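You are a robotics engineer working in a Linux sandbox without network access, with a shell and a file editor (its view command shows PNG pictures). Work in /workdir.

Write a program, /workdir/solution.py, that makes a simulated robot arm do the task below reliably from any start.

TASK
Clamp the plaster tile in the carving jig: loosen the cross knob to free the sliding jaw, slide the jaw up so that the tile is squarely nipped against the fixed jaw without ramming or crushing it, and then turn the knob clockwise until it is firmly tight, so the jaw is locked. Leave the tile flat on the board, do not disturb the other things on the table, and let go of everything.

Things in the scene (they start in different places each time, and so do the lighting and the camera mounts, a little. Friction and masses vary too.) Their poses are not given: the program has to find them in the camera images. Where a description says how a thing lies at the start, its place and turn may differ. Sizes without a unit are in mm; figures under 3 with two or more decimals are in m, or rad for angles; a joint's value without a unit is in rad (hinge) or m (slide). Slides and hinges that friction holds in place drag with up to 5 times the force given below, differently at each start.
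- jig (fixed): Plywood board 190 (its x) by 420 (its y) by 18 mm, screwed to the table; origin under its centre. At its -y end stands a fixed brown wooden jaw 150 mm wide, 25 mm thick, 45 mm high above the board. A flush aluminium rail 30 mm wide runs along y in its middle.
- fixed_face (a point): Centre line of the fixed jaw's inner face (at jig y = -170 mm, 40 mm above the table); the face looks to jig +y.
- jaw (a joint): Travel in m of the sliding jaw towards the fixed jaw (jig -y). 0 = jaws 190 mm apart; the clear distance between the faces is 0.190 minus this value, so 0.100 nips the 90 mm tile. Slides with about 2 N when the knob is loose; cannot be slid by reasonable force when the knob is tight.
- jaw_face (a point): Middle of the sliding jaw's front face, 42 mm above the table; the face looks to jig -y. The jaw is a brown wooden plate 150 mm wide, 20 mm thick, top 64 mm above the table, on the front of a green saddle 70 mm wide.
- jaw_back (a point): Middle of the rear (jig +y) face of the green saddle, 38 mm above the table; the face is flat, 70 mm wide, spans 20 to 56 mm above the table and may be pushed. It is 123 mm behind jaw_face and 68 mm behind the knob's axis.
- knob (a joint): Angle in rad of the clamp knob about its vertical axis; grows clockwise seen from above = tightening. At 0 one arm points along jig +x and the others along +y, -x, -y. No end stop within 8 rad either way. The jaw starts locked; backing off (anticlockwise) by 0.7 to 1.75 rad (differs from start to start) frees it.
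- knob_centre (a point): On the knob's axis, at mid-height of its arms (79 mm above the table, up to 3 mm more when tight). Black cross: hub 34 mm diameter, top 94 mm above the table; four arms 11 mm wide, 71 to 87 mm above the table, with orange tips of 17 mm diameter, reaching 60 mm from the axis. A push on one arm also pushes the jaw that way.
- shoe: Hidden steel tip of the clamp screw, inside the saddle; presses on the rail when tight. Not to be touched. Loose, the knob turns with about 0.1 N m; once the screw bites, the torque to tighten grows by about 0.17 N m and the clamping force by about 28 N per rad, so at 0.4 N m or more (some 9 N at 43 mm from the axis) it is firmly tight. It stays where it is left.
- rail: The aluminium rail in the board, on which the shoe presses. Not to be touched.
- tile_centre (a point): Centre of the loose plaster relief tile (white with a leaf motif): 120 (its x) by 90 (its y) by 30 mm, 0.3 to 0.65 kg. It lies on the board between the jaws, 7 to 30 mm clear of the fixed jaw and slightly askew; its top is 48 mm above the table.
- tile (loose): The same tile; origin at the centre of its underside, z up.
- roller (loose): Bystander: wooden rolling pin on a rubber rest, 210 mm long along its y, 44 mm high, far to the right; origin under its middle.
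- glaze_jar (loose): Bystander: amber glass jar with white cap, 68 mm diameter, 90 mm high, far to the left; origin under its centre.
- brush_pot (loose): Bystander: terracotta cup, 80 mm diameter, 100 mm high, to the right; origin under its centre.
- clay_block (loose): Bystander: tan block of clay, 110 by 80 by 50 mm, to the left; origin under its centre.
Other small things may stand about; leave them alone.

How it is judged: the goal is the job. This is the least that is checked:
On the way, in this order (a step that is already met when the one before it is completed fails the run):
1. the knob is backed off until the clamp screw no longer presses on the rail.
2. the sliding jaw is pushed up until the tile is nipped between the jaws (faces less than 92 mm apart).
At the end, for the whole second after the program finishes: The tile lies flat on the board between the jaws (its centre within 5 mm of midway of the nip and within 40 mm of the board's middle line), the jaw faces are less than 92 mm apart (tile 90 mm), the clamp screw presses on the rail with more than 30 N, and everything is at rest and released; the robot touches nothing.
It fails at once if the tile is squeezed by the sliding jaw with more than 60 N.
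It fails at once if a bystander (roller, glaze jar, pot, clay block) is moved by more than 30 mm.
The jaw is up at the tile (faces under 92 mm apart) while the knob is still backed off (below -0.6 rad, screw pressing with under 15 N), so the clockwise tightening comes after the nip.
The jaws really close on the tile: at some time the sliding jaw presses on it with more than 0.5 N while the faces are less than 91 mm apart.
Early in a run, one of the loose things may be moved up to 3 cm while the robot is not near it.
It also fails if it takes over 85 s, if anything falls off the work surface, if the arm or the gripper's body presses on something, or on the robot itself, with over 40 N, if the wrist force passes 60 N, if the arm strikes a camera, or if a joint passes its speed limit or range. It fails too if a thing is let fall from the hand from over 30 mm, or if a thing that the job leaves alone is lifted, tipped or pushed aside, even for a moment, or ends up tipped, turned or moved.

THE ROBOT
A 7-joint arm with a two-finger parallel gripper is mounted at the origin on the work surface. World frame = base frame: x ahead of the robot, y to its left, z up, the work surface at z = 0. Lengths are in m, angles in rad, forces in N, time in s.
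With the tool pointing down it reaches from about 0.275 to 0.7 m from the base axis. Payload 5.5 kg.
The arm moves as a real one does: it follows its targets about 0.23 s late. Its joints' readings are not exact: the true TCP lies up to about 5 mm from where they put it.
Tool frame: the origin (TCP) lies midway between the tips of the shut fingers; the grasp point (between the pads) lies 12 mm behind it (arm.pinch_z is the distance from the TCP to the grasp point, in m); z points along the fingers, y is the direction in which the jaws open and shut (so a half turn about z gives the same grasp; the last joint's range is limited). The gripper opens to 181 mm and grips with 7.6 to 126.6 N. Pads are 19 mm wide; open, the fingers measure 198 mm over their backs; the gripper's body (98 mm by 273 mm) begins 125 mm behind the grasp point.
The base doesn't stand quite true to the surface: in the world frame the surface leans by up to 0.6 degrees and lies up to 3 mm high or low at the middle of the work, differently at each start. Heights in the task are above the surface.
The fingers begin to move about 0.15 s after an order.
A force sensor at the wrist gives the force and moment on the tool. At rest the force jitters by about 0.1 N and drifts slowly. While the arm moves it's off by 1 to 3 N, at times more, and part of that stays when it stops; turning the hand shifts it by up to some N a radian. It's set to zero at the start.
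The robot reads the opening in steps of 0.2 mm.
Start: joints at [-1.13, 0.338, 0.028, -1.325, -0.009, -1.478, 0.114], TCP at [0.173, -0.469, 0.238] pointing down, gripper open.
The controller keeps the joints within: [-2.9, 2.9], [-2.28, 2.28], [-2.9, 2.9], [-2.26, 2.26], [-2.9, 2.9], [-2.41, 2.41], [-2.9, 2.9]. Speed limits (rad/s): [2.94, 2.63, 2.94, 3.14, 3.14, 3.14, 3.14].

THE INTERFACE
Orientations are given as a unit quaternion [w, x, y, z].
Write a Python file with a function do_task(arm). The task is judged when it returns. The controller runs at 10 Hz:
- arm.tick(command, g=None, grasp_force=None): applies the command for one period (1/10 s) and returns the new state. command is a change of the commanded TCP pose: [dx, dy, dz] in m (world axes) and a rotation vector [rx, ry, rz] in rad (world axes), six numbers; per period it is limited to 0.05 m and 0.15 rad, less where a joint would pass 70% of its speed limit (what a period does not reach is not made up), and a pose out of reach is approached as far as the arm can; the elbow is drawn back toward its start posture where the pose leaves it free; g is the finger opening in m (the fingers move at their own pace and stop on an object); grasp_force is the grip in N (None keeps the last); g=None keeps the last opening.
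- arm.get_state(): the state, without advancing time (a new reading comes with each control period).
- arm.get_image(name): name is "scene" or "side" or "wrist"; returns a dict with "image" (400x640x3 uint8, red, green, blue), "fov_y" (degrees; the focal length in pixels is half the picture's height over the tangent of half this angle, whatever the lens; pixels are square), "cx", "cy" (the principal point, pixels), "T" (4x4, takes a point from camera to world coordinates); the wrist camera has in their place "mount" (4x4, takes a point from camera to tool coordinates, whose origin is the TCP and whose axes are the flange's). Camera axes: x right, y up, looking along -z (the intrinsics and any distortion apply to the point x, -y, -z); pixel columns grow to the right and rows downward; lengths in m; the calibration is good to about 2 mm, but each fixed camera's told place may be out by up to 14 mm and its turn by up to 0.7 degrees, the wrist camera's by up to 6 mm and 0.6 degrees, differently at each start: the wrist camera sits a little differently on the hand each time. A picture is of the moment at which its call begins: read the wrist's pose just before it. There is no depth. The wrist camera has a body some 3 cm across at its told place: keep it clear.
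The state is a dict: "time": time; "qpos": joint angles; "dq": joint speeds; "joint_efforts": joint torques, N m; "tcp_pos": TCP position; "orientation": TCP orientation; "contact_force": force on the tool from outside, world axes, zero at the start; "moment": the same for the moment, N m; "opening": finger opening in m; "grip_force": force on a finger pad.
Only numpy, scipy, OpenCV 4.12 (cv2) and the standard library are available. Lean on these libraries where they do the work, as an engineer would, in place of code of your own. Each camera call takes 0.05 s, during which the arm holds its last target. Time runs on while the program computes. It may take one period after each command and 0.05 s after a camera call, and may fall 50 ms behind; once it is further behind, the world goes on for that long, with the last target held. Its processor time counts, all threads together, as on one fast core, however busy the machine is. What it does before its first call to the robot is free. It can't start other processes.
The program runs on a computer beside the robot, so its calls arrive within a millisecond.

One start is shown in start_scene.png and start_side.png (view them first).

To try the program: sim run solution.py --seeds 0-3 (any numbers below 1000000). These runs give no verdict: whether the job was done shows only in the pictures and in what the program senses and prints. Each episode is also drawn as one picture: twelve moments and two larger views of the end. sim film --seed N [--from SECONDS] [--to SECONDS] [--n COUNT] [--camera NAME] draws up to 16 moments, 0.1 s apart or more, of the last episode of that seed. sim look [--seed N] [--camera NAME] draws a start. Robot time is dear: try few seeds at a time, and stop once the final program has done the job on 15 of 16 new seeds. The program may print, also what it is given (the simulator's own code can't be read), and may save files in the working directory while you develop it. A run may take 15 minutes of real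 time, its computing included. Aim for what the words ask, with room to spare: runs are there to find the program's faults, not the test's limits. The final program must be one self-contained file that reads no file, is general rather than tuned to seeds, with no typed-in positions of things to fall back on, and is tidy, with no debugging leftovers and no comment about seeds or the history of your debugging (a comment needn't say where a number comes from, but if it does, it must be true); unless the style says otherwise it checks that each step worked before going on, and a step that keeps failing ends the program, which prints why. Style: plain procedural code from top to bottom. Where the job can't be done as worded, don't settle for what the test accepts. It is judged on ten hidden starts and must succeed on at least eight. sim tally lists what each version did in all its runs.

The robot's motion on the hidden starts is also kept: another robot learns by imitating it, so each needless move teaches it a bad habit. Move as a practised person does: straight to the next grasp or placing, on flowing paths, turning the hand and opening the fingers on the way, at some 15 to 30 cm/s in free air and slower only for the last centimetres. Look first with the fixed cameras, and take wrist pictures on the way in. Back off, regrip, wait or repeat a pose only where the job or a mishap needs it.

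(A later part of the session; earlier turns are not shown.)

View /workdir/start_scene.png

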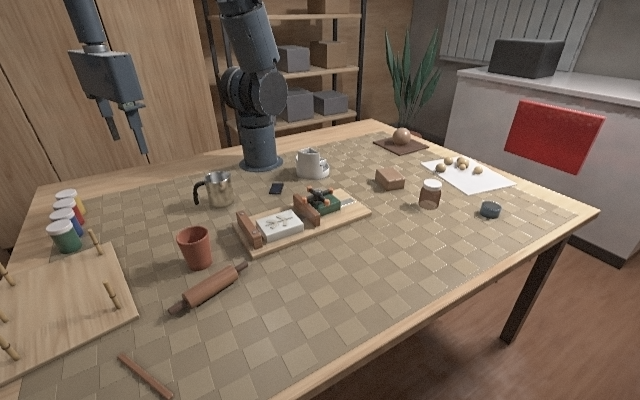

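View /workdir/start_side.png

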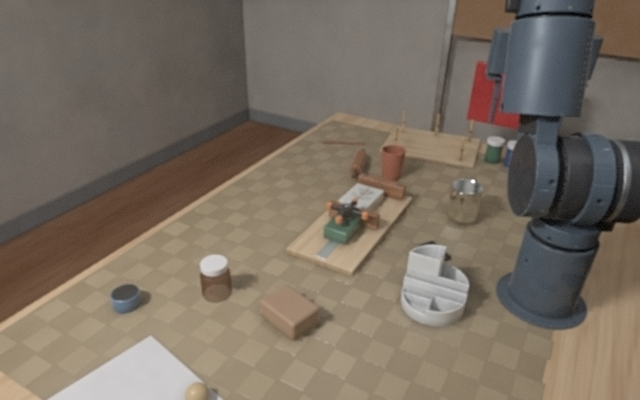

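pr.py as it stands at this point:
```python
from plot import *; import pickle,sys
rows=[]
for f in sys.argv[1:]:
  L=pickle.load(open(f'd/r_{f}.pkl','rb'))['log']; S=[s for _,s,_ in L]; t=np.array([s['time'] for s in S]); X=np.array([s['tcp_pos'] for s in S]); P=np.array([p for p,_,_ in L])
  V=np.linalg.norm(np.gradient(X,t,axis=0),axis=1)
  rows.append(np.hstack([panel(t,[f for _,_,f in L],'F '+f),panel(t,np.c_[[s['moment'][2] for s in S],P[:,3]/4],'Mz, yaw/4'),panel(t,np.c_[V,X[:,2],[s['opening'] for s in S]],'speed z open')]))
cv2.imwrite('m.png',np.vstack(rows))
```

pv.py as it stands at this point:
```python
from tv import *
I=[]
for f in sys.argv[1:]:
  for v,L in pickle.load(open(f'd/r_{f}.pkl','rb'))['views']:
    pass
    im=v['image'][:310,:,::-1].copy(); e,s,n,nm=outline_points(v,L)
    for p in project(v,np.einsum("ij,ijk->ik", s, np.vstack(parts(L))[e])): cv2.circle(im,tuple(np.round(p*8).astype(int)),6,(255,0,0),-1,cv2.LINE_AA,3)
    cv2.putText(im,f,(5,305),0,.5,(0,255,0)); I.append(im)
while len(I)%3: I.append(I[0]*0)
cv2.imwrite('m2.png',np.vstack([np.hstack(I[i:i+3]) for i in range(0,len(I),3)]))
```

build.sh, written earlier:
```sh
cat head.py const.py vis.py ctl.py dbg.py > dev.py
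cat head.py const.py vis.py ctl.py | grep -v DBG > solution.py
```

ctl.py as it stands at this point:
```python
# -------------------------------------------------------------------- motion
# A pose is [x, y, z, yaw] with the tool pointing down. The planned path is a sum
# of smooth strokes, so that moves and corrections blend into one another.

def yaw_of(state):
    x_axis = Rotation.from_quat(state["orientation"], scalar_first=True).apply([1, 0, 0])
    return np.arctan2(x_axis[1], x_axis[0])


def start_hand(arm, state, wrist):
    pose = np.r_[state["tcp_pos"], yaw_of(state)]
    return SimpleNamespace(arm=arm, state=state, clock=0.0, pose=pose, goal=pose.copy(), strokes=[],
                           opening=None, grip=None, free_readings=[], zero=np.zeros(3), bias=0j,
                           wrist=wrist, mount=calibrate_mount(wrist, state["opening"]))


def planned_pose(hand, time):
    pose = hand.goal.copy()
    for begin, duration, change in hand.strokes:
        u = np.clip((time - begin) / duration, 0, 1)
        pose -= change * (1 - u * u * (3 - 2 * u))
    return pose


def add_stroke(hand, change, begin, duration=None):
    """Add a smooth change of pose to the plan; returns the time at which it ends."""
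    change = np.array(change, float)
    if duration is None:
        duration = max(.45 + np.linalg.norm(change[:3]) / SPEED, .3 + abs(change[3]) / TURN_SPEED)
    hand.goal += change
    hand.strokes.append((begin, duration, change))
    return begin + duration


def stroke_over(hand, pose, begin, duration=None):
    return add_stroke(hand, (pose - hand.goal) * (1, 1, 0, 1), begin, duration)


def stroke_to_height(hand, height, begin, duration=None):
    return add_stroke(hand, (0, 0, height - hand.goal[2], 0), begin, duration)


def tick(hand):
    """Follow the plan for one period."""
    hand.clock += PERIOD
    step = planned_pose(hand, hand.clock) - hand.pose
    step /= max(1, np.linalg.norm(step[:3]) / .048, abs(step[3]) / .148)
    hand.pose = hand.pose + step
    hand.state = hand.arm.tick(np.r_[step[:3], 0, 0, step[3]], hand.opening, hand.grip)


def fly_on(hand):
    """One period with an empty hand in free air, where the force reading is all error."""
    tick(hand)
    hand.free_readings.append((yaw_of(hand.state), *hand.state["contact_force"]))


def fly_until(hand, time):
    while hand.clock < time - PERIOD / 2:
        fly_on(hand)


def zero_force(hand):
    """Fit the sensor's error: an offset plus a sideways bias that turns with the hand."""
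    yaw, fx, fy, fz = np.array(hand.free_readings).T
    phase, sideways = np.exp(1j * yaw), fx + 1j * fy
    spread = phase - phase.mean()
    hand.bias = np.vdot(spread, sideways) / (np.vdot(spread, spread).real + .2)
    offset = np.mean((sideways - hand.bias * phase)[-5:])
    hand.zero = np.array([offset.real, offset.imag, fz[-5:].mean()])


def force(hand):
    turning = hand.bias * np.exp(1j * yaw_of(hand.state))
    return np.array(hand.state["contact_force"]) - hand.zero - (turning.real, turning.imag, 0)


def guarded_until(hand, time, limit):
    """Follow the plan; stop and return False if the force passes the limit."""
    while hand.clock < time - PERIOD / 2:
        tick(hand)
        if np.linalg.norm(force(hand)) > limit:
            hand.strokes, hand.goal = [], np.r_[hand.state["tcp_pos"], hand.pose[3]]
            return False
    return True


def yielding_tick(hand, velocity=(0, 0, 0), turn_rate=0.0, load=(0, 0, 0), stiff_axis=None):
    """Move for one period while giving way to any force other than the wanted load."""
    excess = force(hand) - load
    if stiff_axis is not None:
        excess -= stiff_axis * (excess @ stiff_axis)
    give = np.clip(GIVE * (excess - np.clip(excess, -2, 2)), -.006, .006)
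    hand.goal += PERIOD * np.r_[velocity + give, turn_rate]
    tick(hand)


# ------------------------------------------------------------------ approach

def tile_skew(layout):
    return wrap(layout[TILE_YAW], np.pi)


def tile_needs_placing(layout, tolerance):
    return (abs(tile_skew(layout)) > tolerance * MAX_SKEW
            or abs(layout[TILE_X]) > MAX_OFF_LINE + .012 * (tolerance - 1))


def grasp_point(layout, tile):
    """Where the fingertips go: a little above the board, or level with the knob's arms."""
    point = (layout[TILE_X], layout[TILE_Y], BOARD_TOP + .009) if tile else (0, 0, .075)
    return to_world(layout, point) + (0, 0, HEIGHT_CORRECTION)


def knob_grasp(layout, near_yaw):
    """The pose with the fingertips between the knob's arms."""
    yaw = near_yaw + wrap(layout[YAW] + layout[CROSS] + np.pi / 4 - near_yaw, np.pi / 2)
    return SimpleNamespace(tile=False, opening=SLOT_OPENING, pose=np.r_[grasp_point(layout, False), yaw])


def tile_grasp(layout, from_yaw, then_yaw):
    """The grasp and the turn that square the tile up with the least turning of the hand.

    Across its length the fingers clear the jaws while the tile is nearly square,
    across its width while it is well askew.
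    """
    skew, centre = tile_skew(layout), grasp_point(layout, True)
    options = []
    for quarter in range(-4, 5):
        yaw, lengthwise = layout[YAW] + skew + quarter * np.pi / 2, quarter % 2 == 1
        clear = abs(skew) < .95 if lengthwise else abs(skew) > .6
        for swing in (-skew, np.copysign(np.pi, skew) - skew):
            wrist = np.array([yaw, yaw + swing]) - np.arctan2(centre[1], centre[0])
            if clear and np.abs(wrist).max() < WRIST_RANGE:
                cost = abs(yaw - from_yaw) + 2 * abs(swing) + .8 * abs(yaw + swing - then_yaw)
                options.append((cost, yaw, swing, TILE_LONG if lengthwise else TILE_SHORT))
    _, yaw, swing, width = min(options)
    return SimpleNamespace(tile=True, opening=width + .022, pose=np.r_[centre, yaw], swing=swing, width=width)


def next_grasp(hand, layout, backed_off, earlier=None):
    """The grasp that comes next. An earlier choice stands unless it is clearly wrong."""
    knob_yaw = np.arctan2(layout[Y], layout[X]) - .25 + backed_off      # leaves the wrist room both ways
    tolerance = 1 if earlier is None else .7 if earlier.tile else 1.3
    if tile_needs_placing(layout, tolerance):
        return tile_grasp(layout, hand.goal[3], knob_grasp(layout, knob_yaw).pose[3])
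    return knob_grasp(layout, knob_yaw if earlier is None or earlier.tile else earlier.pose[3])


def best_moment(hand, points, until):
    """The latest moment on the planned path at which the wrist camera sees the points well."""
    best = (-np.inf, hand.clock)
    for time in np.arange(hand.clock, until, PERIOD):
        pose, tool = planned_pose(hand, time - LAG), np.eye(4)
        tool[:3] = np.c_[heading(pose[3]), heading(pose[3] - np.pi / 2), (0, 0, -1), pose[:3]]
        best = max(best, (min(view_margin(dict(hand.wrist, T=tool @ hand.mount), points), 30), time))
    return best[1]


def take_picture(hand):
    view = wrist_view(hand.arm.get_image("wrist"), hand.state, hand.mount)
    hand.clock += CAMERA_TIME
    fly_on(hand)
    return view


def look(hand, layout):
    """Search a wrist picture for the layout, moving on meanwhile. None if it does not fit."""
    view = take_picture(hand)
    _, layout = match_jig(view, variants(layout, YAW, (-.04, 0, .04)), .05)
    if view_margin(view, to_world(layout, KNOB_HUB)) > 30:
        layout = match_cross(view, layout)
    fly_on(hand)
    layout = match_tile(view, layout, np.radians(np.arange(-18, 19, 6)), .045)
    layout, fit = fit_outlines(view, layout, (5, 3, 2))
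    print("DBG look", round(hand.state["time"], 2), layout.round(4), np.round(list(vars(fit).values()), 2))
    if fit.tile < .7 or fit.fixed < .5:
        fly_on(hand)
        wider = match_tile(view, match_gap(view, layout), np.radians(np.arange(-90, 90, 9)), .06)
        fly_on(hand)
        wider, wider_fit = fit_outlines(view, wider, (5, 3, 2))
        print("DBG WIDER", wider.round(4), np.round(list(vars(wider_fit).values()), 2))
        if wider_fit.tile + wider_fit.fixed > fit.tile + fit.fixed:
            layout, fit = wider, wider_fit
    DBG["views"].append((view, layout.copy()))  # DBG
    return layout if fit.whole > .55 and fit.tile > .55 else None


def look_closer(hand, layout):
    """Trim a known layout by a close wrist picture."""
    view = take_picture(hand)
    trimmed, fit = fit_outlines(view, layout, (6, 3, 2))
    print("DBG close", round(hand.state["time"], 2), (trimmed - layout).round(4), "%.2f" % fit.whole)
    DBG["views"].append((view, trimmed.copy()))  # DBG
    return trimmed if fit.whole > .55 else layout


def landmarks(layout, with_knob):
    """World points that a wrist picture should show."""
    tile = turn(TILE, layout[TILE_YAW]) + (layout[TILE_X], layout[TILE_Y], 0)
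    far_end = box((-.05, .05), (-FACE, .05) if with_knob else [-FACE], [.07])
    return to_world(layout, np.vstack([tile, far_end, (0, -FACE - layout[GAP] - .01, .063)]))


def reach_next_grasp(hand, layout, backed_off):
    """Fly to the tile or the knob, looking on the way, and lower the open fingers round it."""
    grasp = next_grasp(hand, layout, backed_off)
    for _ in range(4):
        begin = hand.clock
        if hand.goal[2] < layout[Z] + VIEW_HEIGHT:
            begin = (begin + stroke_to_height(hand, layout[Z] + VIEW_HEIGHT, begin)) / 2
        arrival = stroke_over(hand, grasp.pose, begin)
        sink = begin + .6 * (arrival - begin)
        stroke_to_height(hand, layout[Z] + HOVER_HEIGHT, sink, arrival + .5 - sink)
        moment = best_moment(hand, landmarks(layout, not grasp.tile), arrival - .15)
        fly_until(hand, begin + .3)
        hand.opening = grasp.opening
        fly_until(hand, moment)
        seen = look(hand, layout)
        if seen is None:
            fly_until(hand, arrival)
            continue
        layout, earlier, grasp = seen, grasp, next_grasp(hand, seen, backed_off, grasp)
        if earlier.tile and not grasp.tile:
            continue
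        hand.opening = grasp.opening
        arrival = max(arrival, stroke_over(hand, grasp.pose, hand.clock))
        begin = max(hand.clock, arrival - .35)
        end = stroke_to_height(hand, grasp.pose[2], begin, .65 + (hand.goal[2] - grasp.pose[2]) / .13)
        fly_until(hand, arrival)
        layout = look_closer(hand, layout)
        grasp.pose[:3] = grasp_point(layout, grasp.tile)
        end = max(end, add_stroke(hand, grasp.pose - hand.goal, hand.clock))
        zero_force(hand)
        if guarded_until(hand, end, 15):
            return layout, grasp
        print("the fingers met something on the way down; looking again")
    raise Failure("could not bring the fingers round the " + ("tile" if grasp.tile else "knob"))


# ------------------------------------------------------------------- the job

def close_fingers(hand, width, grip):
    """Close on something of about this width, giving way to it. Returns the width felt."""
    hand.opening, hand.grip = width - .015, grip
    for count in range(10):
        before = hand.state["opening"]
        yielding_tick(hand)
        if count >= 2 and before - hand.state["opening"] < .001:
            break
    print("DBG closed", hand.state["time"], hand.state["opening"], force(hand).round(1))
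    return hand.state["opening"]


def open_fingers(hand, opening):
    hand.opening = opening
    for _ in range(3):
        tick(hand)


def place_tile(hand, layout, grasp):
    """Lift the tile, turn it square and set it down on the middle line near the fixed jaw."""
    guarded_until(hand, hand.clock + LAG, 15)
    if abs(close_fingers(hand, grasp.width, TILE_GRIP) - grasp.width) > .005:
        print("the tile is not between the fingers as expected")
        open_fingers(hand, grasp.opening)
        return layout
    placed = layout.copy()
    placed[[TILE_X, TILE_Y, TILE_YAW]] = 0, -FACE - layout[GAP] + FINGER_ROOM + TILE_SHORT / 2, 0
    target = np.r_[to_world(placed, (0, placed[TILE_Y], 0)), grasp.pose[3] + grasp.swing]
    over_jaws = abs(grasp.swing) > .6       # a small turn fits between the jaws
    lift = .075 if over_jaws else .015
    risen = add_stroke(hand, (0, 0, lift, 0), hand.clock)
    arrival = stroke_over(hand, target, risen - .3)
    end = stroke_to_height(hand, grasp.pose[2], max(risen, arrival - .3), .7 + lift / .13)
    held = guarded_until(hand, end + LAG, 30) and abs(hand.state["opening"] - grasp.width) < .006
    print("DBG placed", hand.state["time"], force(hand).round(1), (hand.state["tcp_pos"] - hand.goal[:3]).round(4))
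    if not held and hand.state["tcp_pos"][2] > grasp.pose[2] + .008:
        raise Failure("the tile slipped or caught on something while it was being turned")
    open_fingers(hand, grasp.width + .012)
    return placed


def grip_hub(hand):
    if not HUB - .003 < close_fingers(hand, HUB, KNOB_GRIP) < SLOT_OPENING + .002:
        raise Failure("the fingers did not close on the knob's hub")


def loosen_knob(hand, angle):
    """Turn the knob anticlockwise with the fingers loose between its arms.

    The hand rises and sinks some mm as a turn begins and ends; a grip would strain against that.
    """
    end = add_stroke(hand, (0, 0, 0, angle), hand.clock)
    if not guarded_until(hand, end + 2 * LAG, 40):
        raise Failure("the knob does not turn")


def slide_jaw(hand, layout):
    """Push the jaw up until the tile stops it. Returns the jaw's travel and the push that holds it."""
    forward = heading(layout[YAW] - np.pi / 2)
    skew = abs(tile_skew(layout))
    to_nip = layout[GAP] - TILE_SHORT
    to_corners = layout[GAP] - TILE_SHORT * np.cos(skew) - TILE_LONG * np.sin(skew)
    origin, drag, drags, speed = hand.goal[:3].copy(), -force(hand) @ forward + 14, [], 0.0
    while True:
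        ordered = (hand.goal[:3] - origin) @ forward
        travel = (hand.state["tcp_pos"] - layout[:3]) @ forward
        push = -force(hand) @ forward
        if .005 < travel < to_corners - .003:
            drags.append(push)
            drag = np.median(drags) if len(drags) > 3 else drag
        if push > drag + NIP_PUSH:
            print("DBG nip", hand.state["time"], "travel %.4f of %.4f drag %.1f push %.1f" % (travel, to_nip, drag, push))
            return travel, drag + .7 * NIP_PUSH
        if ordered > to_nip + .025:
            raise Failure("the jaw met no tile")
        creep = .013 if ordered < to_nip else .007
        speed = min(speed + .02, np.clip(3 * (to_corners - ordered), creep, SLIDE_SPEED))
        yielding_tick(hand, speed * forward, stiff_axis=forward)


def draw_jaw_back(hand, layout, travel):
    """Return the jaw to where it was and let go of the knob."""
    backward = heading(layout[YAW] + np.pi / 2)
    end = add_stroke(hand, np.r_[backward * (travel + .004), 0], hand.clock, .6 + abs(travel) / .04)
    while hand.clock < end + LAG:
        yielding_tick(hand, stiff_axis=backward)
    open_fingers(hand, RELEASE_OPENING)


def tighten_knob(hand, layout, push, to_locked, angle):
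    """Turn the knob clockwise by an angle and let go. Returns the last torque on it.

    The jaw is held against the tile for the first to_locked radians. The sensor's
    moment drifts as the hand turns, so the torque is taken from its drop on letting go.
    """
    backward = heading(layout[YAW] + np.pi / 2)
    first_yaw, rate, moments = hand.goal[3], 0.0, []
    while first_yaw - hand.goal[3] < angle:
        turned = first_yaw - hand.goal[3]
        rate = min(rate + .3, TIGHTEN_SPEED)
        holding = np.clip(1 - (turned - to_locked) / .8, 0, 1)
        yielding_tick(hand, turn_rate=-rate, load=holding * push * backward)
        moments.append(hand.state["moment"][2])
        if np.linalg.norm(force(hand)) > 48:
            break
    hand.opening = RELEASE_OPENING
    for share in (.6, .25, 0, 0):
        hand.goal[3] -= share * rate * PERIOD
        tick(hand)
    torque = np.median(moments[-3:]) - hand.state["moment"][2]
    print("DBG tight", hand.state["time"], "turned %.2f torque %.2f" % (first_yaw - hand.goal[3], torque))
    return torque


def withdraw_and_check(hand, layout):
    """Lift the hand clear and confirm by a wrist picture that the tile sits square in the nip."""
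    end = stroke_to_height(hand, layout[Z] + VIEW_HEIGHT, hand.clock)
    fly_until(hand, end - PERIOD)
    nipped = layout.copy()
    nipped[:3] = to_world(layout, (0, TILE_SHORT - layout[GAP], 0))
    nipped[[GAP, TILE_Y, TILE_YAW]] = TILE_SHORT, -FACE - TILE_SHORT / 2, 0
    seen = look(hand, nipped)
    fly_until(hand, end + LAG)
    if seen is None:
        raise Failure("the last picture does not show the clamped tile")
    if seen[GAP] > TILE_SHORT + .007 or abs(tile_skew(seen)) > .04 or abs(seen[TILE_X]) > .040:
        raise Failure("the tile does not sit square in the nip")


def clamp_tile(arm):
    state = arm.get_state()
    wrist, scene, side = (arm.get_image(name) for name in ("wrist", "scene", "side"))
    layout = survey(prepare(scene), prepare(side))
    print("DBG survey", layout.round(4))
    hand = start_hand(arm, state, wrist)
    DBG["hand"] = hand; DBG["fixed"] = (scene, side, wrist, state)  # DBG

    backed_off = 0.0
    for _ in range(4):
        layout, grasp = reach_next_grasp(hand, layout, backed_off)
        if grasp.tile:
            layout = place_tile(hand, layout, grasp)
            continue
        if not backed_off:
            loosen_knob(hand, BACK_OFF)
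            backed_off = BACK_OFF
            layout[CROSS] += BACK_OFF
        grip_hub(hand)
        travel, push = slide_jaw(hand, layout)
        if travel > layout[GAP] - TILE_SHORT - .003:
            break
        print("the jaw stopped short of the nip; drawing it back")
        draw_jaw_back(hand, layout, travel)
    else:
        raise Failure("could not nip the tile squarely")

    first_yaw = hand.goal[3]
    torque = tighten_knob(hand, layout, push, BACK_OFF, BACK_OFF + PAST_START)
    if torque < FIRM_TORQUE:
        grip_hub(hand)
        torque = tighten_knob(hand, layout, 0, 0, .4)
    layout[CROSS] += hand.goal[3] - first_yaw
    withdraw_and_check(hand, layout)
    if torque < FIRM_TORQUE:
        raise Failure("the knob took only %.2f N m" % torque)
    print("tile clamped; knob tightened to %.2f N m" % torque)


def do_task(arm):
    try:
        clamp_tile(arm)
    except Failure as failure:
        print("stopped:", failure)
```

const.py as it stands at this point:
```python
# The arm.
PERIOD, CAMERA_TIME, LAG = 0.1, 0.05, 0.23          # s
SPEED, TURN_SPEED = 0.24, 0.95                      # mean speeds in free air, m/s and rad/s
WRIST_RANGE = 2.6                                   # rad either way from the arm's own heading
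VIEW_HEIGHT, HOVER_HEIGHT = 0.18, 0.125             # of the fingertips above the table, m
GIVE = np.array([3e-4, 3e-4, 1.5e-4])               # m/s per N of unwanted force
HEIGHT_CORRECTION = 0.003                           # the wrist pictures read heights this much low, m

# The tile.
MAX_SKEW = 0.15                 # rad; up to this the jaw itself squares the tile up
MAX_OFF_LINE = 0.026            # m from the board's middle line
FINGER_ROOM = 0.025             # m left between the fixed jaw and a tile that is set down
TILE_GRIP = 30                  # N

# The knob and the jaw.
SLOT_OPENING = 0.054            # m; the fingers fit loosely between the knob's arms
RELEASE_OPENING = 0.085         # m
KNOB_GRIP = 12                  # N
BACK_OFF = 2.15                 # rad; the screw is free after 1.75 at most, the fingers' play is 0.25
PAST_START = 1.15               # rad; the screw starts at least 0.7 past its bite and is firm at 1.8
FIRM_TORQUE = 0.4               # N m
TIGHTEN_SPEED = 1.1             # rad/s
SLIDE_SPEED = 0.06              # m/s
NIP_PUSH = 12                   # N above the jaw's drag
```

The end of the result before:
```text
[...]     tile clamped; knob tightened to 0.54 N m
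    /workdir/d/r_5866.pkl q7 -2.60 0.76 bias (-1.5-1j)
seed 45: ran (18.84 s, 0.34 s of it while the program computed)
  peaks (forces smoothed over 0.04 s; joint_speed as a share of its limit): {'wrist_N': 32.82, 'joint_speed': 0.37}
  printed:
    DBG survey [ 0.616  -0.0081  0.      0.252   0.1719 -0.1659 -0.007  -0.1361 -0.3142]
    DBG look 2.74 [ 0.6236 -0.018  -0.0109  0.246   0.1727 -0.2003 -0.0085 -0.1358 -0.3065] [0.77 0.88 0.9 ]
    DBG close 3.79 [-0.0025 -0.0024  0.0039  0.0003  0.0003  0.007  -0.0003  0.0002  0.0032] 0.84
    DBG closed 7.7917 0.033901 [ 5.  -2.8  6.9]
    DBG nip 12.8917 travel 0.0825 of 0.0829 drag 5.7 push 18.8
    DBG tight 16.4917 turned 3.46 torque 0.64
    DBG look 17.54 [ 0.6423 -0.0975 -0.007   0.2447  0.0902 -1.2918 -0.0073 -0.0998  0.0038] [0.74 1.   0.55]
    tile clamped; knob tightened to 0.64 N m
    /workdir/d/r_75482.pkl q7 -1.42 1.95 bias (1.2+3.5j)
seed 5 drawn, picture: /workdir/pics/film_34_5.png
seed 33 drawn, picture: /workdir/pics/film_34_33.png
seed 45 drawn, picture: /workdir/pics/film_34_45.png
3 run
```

```bash
cd /workdir; python3 pr.py 23126 5866 75482; python3 pv.py 23126 5866 75482
```

View /workdir/m.png

View /workdir/m2.png

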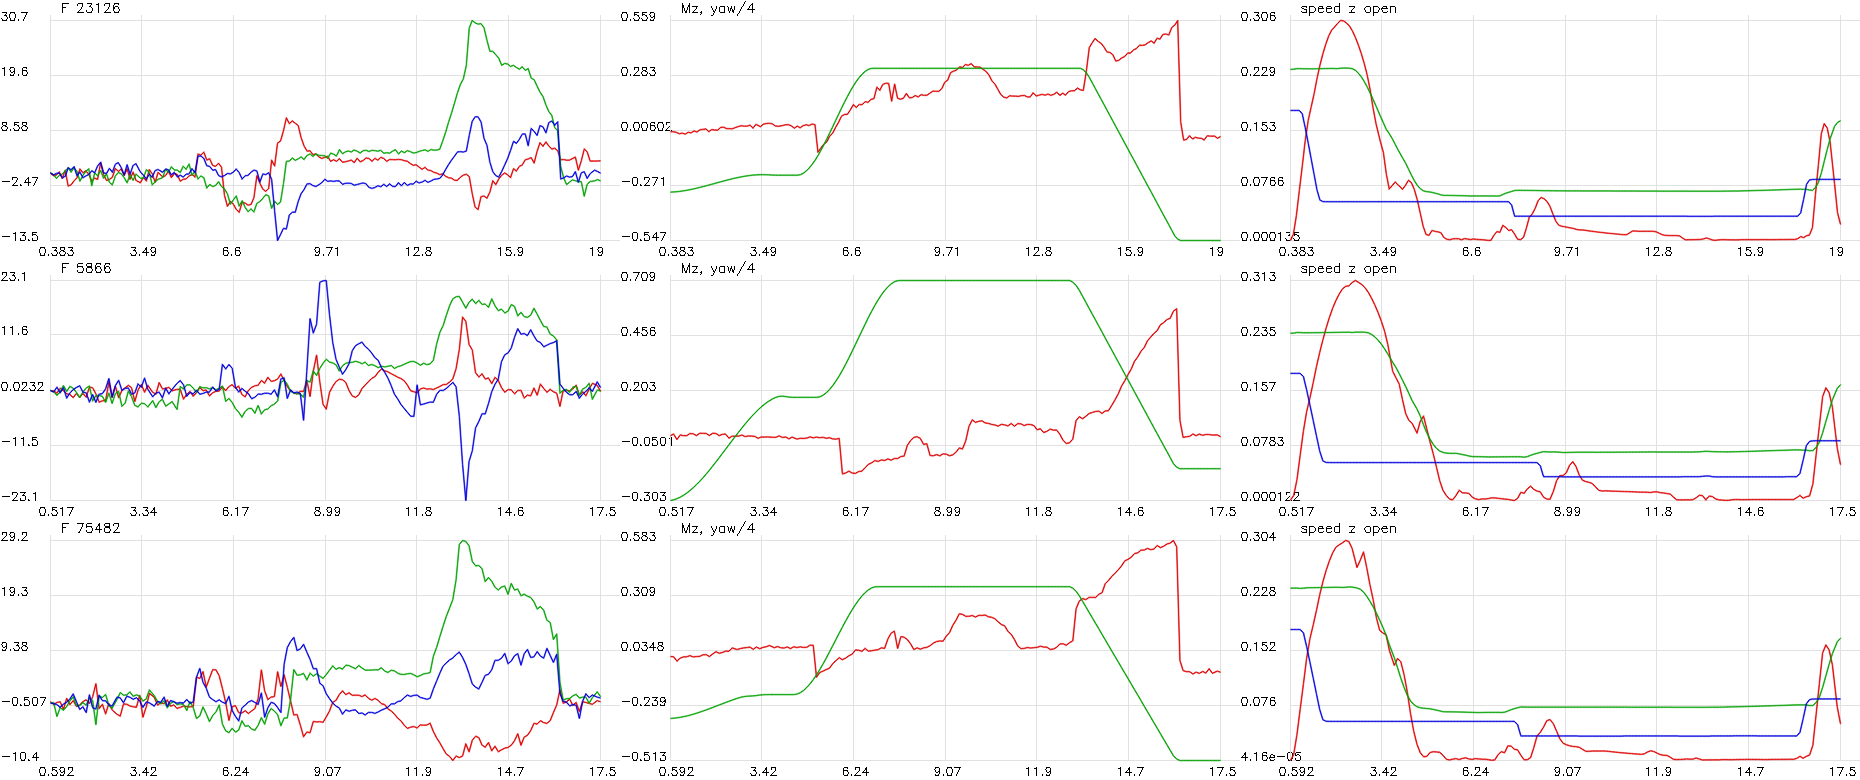

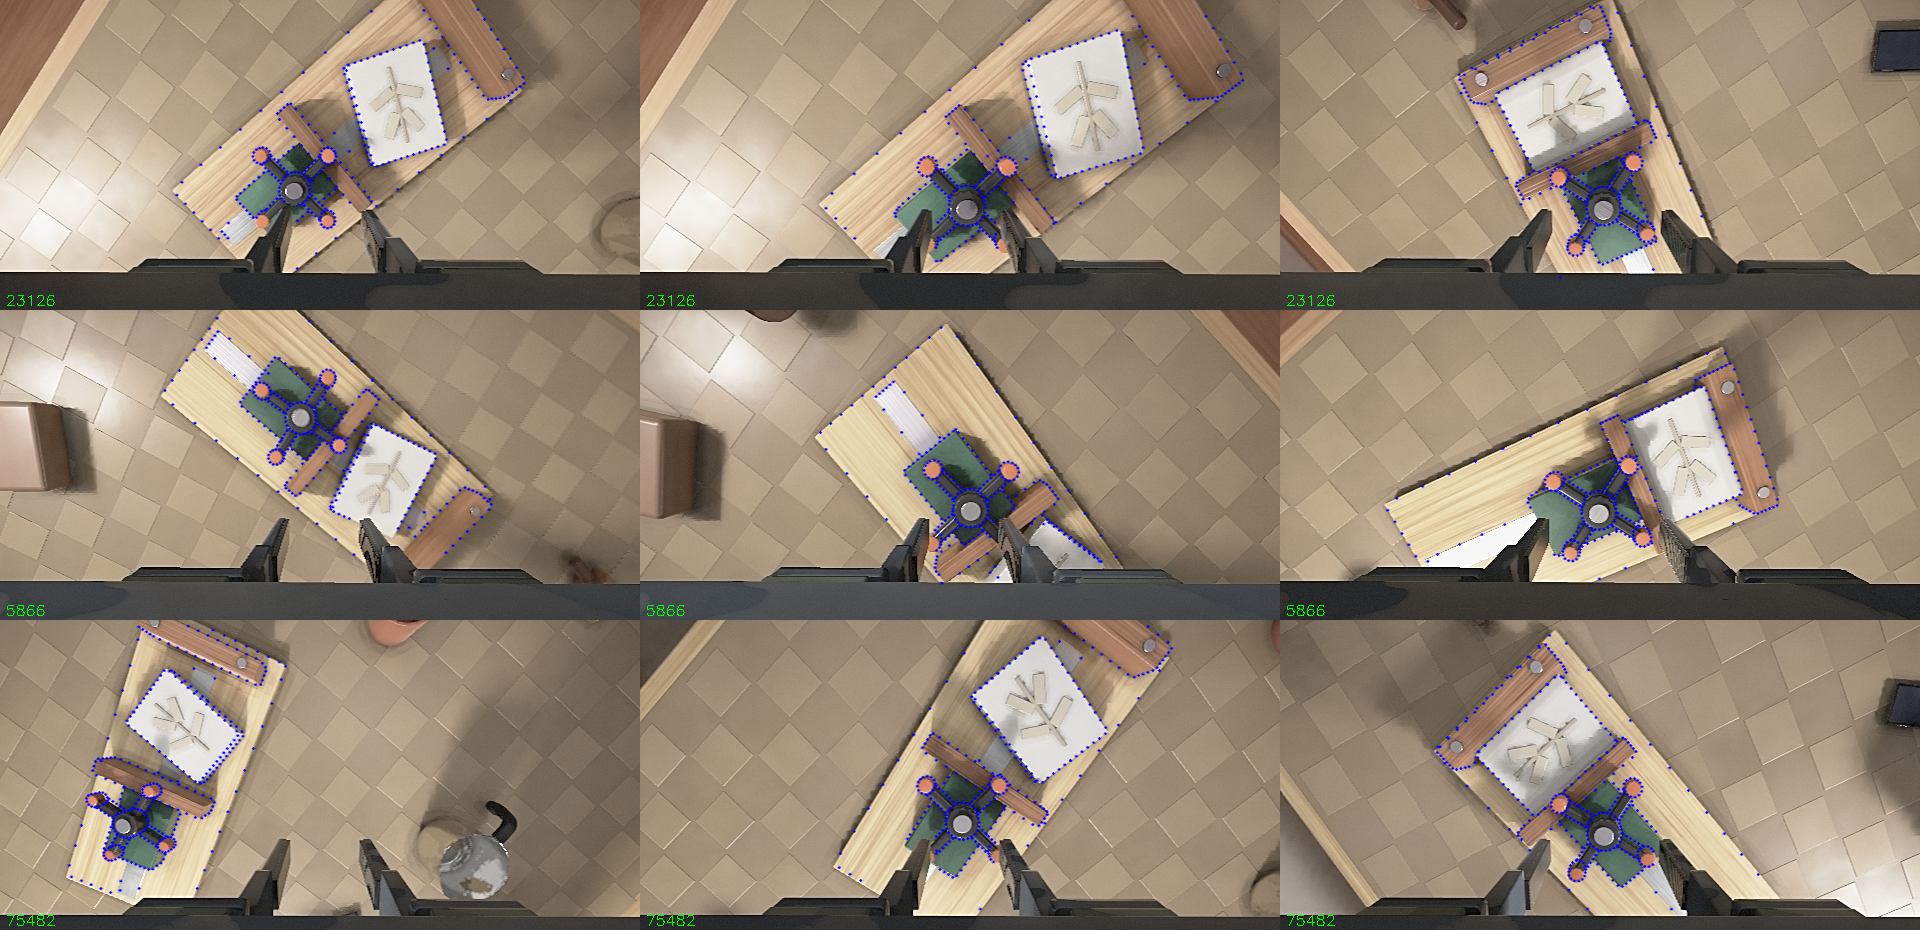

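```bash
cd /workdir; python3 - <<'E'
s=open('ctl.py').read()
a=s.index('def tile_needs_placing'); b=s.index('def grasp_point')
s=s[:a]+s[b:]
s=s.replace('''    tolerance = 1 if earlier is None else .7 if earlier.tile else 1.3
    if tile_needs_placing(layout, tolerance):
''','''    max_skew = .06 if backed_off else MAX_SKEW          # the knob is loose only after a jam
    tolerance = 1 if earlier is None else .85 if earlier.tile else 1.15
    if max(abs(tile_skew(layout)) / max_skew, abs(layout[TILE_X]) / MAX_OFF_LINE) > tolerance:
''')
s=s.replace("creep = .013 if ordered < to_nip else .007","creep = .014 if ordered < to_nip - .002 and push < drag + NIP_PUSH / 3 else .006")
s=s.replace("if travel > layout[GAP] - TILE_SHORT - .003:","if travel > layout[GAP] - TILE_SHORT - .006:")
open('ctl.py','w').write(s)
s=open('const.py').read()
s=s.replace("MAX_SKEW = 0.15","MAX_SKEW = 0.30").replace("MAX_OFF_LINE = 0.026","MAX_OFF_LINE = 0.027")
open('const.py','w').write(s)
E
sh build.sh; sed 's/^MAX_SKEW = 0.30/MAX_SKEW = 2.0/' dev.py > dev_skew.py; sim run dev_skew.py --seeds 13; sim run dev.py --seeds 11,23,35,44
```

```text
seed 13: ran (34.1 s, 0.15 s of it while the program computed)
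  peaks (forces smoothed over 0.04 s; joint_speed as a share of its limit): {'wrist_N': 41.03, 'joint_speed': 0.37}
  printed:
    DBG survey [ 0.6137  0.1685  0.     -0.1939  0.1874 -0.2772  0.0239 -0.1449 -1.4764]
    DBG look 3.95 [ 0.6152  0.1659 -0.0065 -0.1947  0.1869 -0.3114  0.0213 -0.145  -1.455 ] [0.87 1.   0.96]
    DBG close 4.6 [-0.0004  0.0003 -0.0021  0.0012 -0.0004  0.0007 -0.0007 -0.0012 -0.0151] 0.76
    DBG closed 8.5 0.033901 [ 0.7  2.9 15.2]
    DBG nip 11.4 travel 0.0679 of 0.0964 drag 10.2 push 23.2
    the jaw stopped short of the nip; drawing it back
    DBG look 16.05 [ 0.6149  0.1614 -0.0081 -0.1954  0.1819  1.8233  0.0208 -0.1784 -1.5705] [0.87 1.   0.  ]
    DBG WIDER [ 0.6149  0.1613 -0.0081 -0.1961  0.2003  1.8238  0.0209 -0.1721 -1.5695] [0.8  0.89 0.1 ]
    DBG close 17.0 [-0.0002  0.0008 -0.0001  0.0011  0.0033 -0.0043  0.     -0.      0.0009] 0.79
    DBG closed 18.5 0.089929 [-5.4  2.2 25.7]
    DBG placed 18.6 [-7.5  3.2 38. ] [0. 0. 0.]
    DBG look 20.45 [ 0.6151  0.1619 -0.0084 -0.195   0.1849  1.8216  0.0329 -0.1635 -0.1547] [0.73 0.32 0.3 ]
    DBG WIDER [ 0.6151  0.162  -0.0086 -0.1957  0.198   1.8227  0.022  -0.1787 -1.5722] [0.84 0.96 0.  ]
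    DBG close 22.2 [-0.0003  0.0003  0.0008  0.0014  0.0092  0.0015 -0.0002  0.0003  0.0012] 0.83
    DBG closed 23.7 0.089929 [-4.   2.4 17.8]
    DBG placed 23.9 [-6.7  3.4 33.4] [0. 0. 0.]
    DBG look 25.65 [ 0.615   0.1616 -0.0077 -0.1963  0.2053  1.8219  0.0306 -0.1671 -0.1973] [0.74 0.27 0.6 ]
    DBG WIDER [ 0.615   0.1617 -0.0084 -0.196   0.1847  1.8218  0.0205 -0.178  -1.568 ] [0.87 0.97 0.3 ]
    DBG close 27.4 [-0.0002  0.0006  0.0003  0.0013  0.0006  0.0044 -0.     -0.0005 -0.0015] 0.83
    DBG closed 28.9 0.089929 [-2.9  1.3 14.9]
    DBG placed 32.5 [ 1.5  0.7 -2.2] [-0.0001 -0.0003  0.0017]
    stopped: could not nip the tile squarely
    /workdir/d/r_74917.pkl q7 -2.11 0.29 bias (-1.8-3.1j)
seed 13 drawn, picture: /workdir/pics/film_35_13.png
1 run
seed 11: ran (24.32 s, 0.32 s of it while the program computed)
  peaks (forces smoothed over 0.04 s; joint_speed as a share of its limit): {'wrist_N': 27.53, 'joint_speed': 0.37}
  printed:
    DBG survey [ 0.5631  0.0064  0.     -0.3865  0.1845 -0.2624 -0.0331 -0.1472 -1.597 ]
    DBG look 2.92 [ 0.5583  0.0153 -0.0108 -0.3838  0.1856 -0.2624 -0.0382 -0.1485 -1.6033] [0.87 1.   0.81]
    DBG close 3.57 [-0.0019 -0.0006 -0.0015  0.0057  0.0015  0.      0.0001  0.0001  0.001 ] 0.88
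    DBG closed 5.1667 0.089929 [ 5.   0.7 16.2]
    DBG placed 8.8667 [ 1.3  1.7 -4.6] [-0.0006 -0.0003  0.001 ]
    DBG look 10.62 [ 0.5544  0.0139 -0.0089 -0.3757  0.1849 -0.2905  0.0012 -0.1698 -0.0018] [0.74 0.87 0.76]
    DBG close 11.27 [-0.0009 -0.0038 -0.0038 -0.0023 -0.0015 -0.0029 -0.0009 -0.002  -0.0074] 0.77
    DBG closed 15.1667 0.034104 [2.3 1.3 5.1]
    DBG nip 18.3667 travel 0.0935 of 0.0934 drag 7.8 push 20.1
    DBG tight 21.9667 turned 3.46 torque 0.60
    DBG look 23.02 [ 0.5197 -0.0756 -0.0088 -0.3756  0.0902 -1.3938  0.0004 -0.1     0.0012] [0.82 0.91 0.94]
    tile clamped; knob tightened to 0.60 N m
    /workdir/d/r_34197.pkl q7 -2.30 1.90 bias (2.1-1.1j)
seed 23: ran (17.61 s, 0.31 s of it while the program computed)
  peaks (forces smoothed over 0.04 s; joint_speed as a share of its limit): {'wrist_N': 29.24, 'joint_speed': 0.38}
  printed:
    DBG survey [ 0.6534  0.1531  0.     -0.3193  0.1633 -0.239  -0.0064 -0.148  -0.0208]
    DBG look 3.91 [ 0.6543  0.147  -0.005  -0.3124  0.1648 -0.245  -0.0071 -0.1499 -0.0146] [0.82 0.89 0.68]
    DBG close 4.56 [-0.0004 -0.0004 -0.001   0.0001 -0.0009 -0.0022  0.0001 -0.0004 -0.0146] 0.82
    DBG closed 8.4583 0.03451 [ 6.5  1.1 -4.5]
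    DBG nip 11.6583 travel 0.0738 of 0.0739 drag 7.1 push 20.6
    DBG tight 15.2583 turned 3.46 torque 0.73
    DBG look 16.31 [ 0.6324  0.0779 -0.0042 -0.3099  0.0901 -1.3477 -0.0069 -0.0995 -0.007 ] [0.84 1.   0.81]
    tile clamped; knob tightened to 0.73 N m
    /workdir/d/r_80434.pkl q7 -2.10 1.25 bias (1.1+6.6j)
seed 35: ran (25.09 s, 0.39 s of it while the program computed)
  peaks (forces smoothed over 0.04 s; joint_speed as a share of its limit): {'wrist_N': 26.04, 'joint_speed': 0.37}
  printed:
    DBG survey [ 0.5714 -0.0197  0.      0.3924  0.1864  0.3225 -0.0074 -0.1466  1.2228]
    DBG look 3.29 [ 0.5757 -0.0196 -0.0104  0.355   0.1884  0.3618 -0.0028 -0.148   1.2722] [0.86 1.   0.92]
    DBG close 3.94 [-0.0007  0.0008  0.0006 -0.0011  0.0011  0.      0.0001 -0.0009 -0.0027] 0.89
    DBG closed 5.4417 0.089929 [1.  0.5 8.6]
    DBG placed 9.3417 [ 2.7  1.  -4.2] [-0.0003 -0.0002  0.0017]
    DBG look 10.99 [ 0.575  -0.0236 -0.0066  0.3514  0.1845  0.3533  0.0028 -0.1695 -0.0043] [0.78 1.   0.62]
    DBG close 11.64 [-0.0008 -0.0003 -0.0016  0.0037  0.0011  0.0018 -0.0009 -0.0008 -0.0038] 0.82
    DBG closed 15.5417 0.033901 [ 3.4  2.3 10. ]
    DBG nip 18.9417 travel 0.0974 of 0.0957 drag 5.7 push 18.2
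    DBG tight 22.5417 turned 3.46 torque 0.55
    DBG look 23.59 [ 0.6092 -0.1127 -0.008   0.3755  0.0915 -0.7795 -0.0003 -0.0989 -0.0225] [0.7  0.81 0.41]
    DBG WIDER [ 0.6091 -0.1125 -0.0085  0.3507  0.0935 -0.7543  0.0022 -0.0992  0.0027] [0.79 0.85 0.87]
    tile clamped; knob tightened to 0.55 N m
    /workdir/d/r_14900.pkl q7 -2.11 1.44 bias (1.8-0.6j)
seed 44: ran (24.98 s, 0.58 s of it while the program computed)
  peaks (forces smoothed over 0.04 s; joint_speed as a share of its limit): {'wrist_N': 24.96, 'joint_speed': 0.41}
  printed:
    DBG survey [ 0.5849 -0.025   0.      0.3791  0.1869 -0.2375  0.0238 -0.1482  1.3261]
    DBG look 3.68 [ 0.5761 -0.0098 -0.0094  0.3711  0.1857 -0.1901  0.0234 -0.1473  1.334 ] [0.88 1.   0.88]
    DBG close 4.33 [-0.0012 -0.0005  0.0001  0.0006  0.0006  0.     -0.0001 -0.0003  0.0012] 0.86
    DBG closed 5.9333 0.089929 [1.3 0.7 7.4]
    DBG placed 9.8333 [-0.4  5.2 11.8] [-0.0005 -0.0001  0.0011]
    DBG look 11.28 [ 0.5752 -0.0149 -0.0062  0.3687  0.1834 -0.2207  0.0028 -0.1653 -0.0034] [0.71 0.98 0.71]
    DBG close 12.13 [-0.0012  0.0013 -0.0025 -0.0059  0.0019 -0.0306  0.0005 -0.0019  0.0104] 0.80
    DBG closed 16.0333 0.033901 [-0.2  0.2 18.6]
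    DBG nip 19.0333 travel 0.0970 of 0.0953 drag 3.9 push 18.3
    DBG tight 22.6333 turned 3.46 torque 0.61
    DBG look 23.68 [ 0.611  -0.1004 -0.0073  0.3723  0.0906 -1.3292  0.0026 -0.1001 -0.0003] [0.76 0.91 0.84]
    tile clamped; knob tightened to 0.61 N m
    /workdir/d/r_10995.pkl q7 -1.53 1.82 bias (-1.5+2.2j)
seed 11 drawn, picture: /workdir/pics/film_39_11.png
seed 23 drawn, picture: /workdir/pics/film_39_23.png
seed 35 drawn, picture: /workdir/pics/film_39_35.png
seed 44 drawn, picture: /workdir/pics/film_39_44.png
4 run
```

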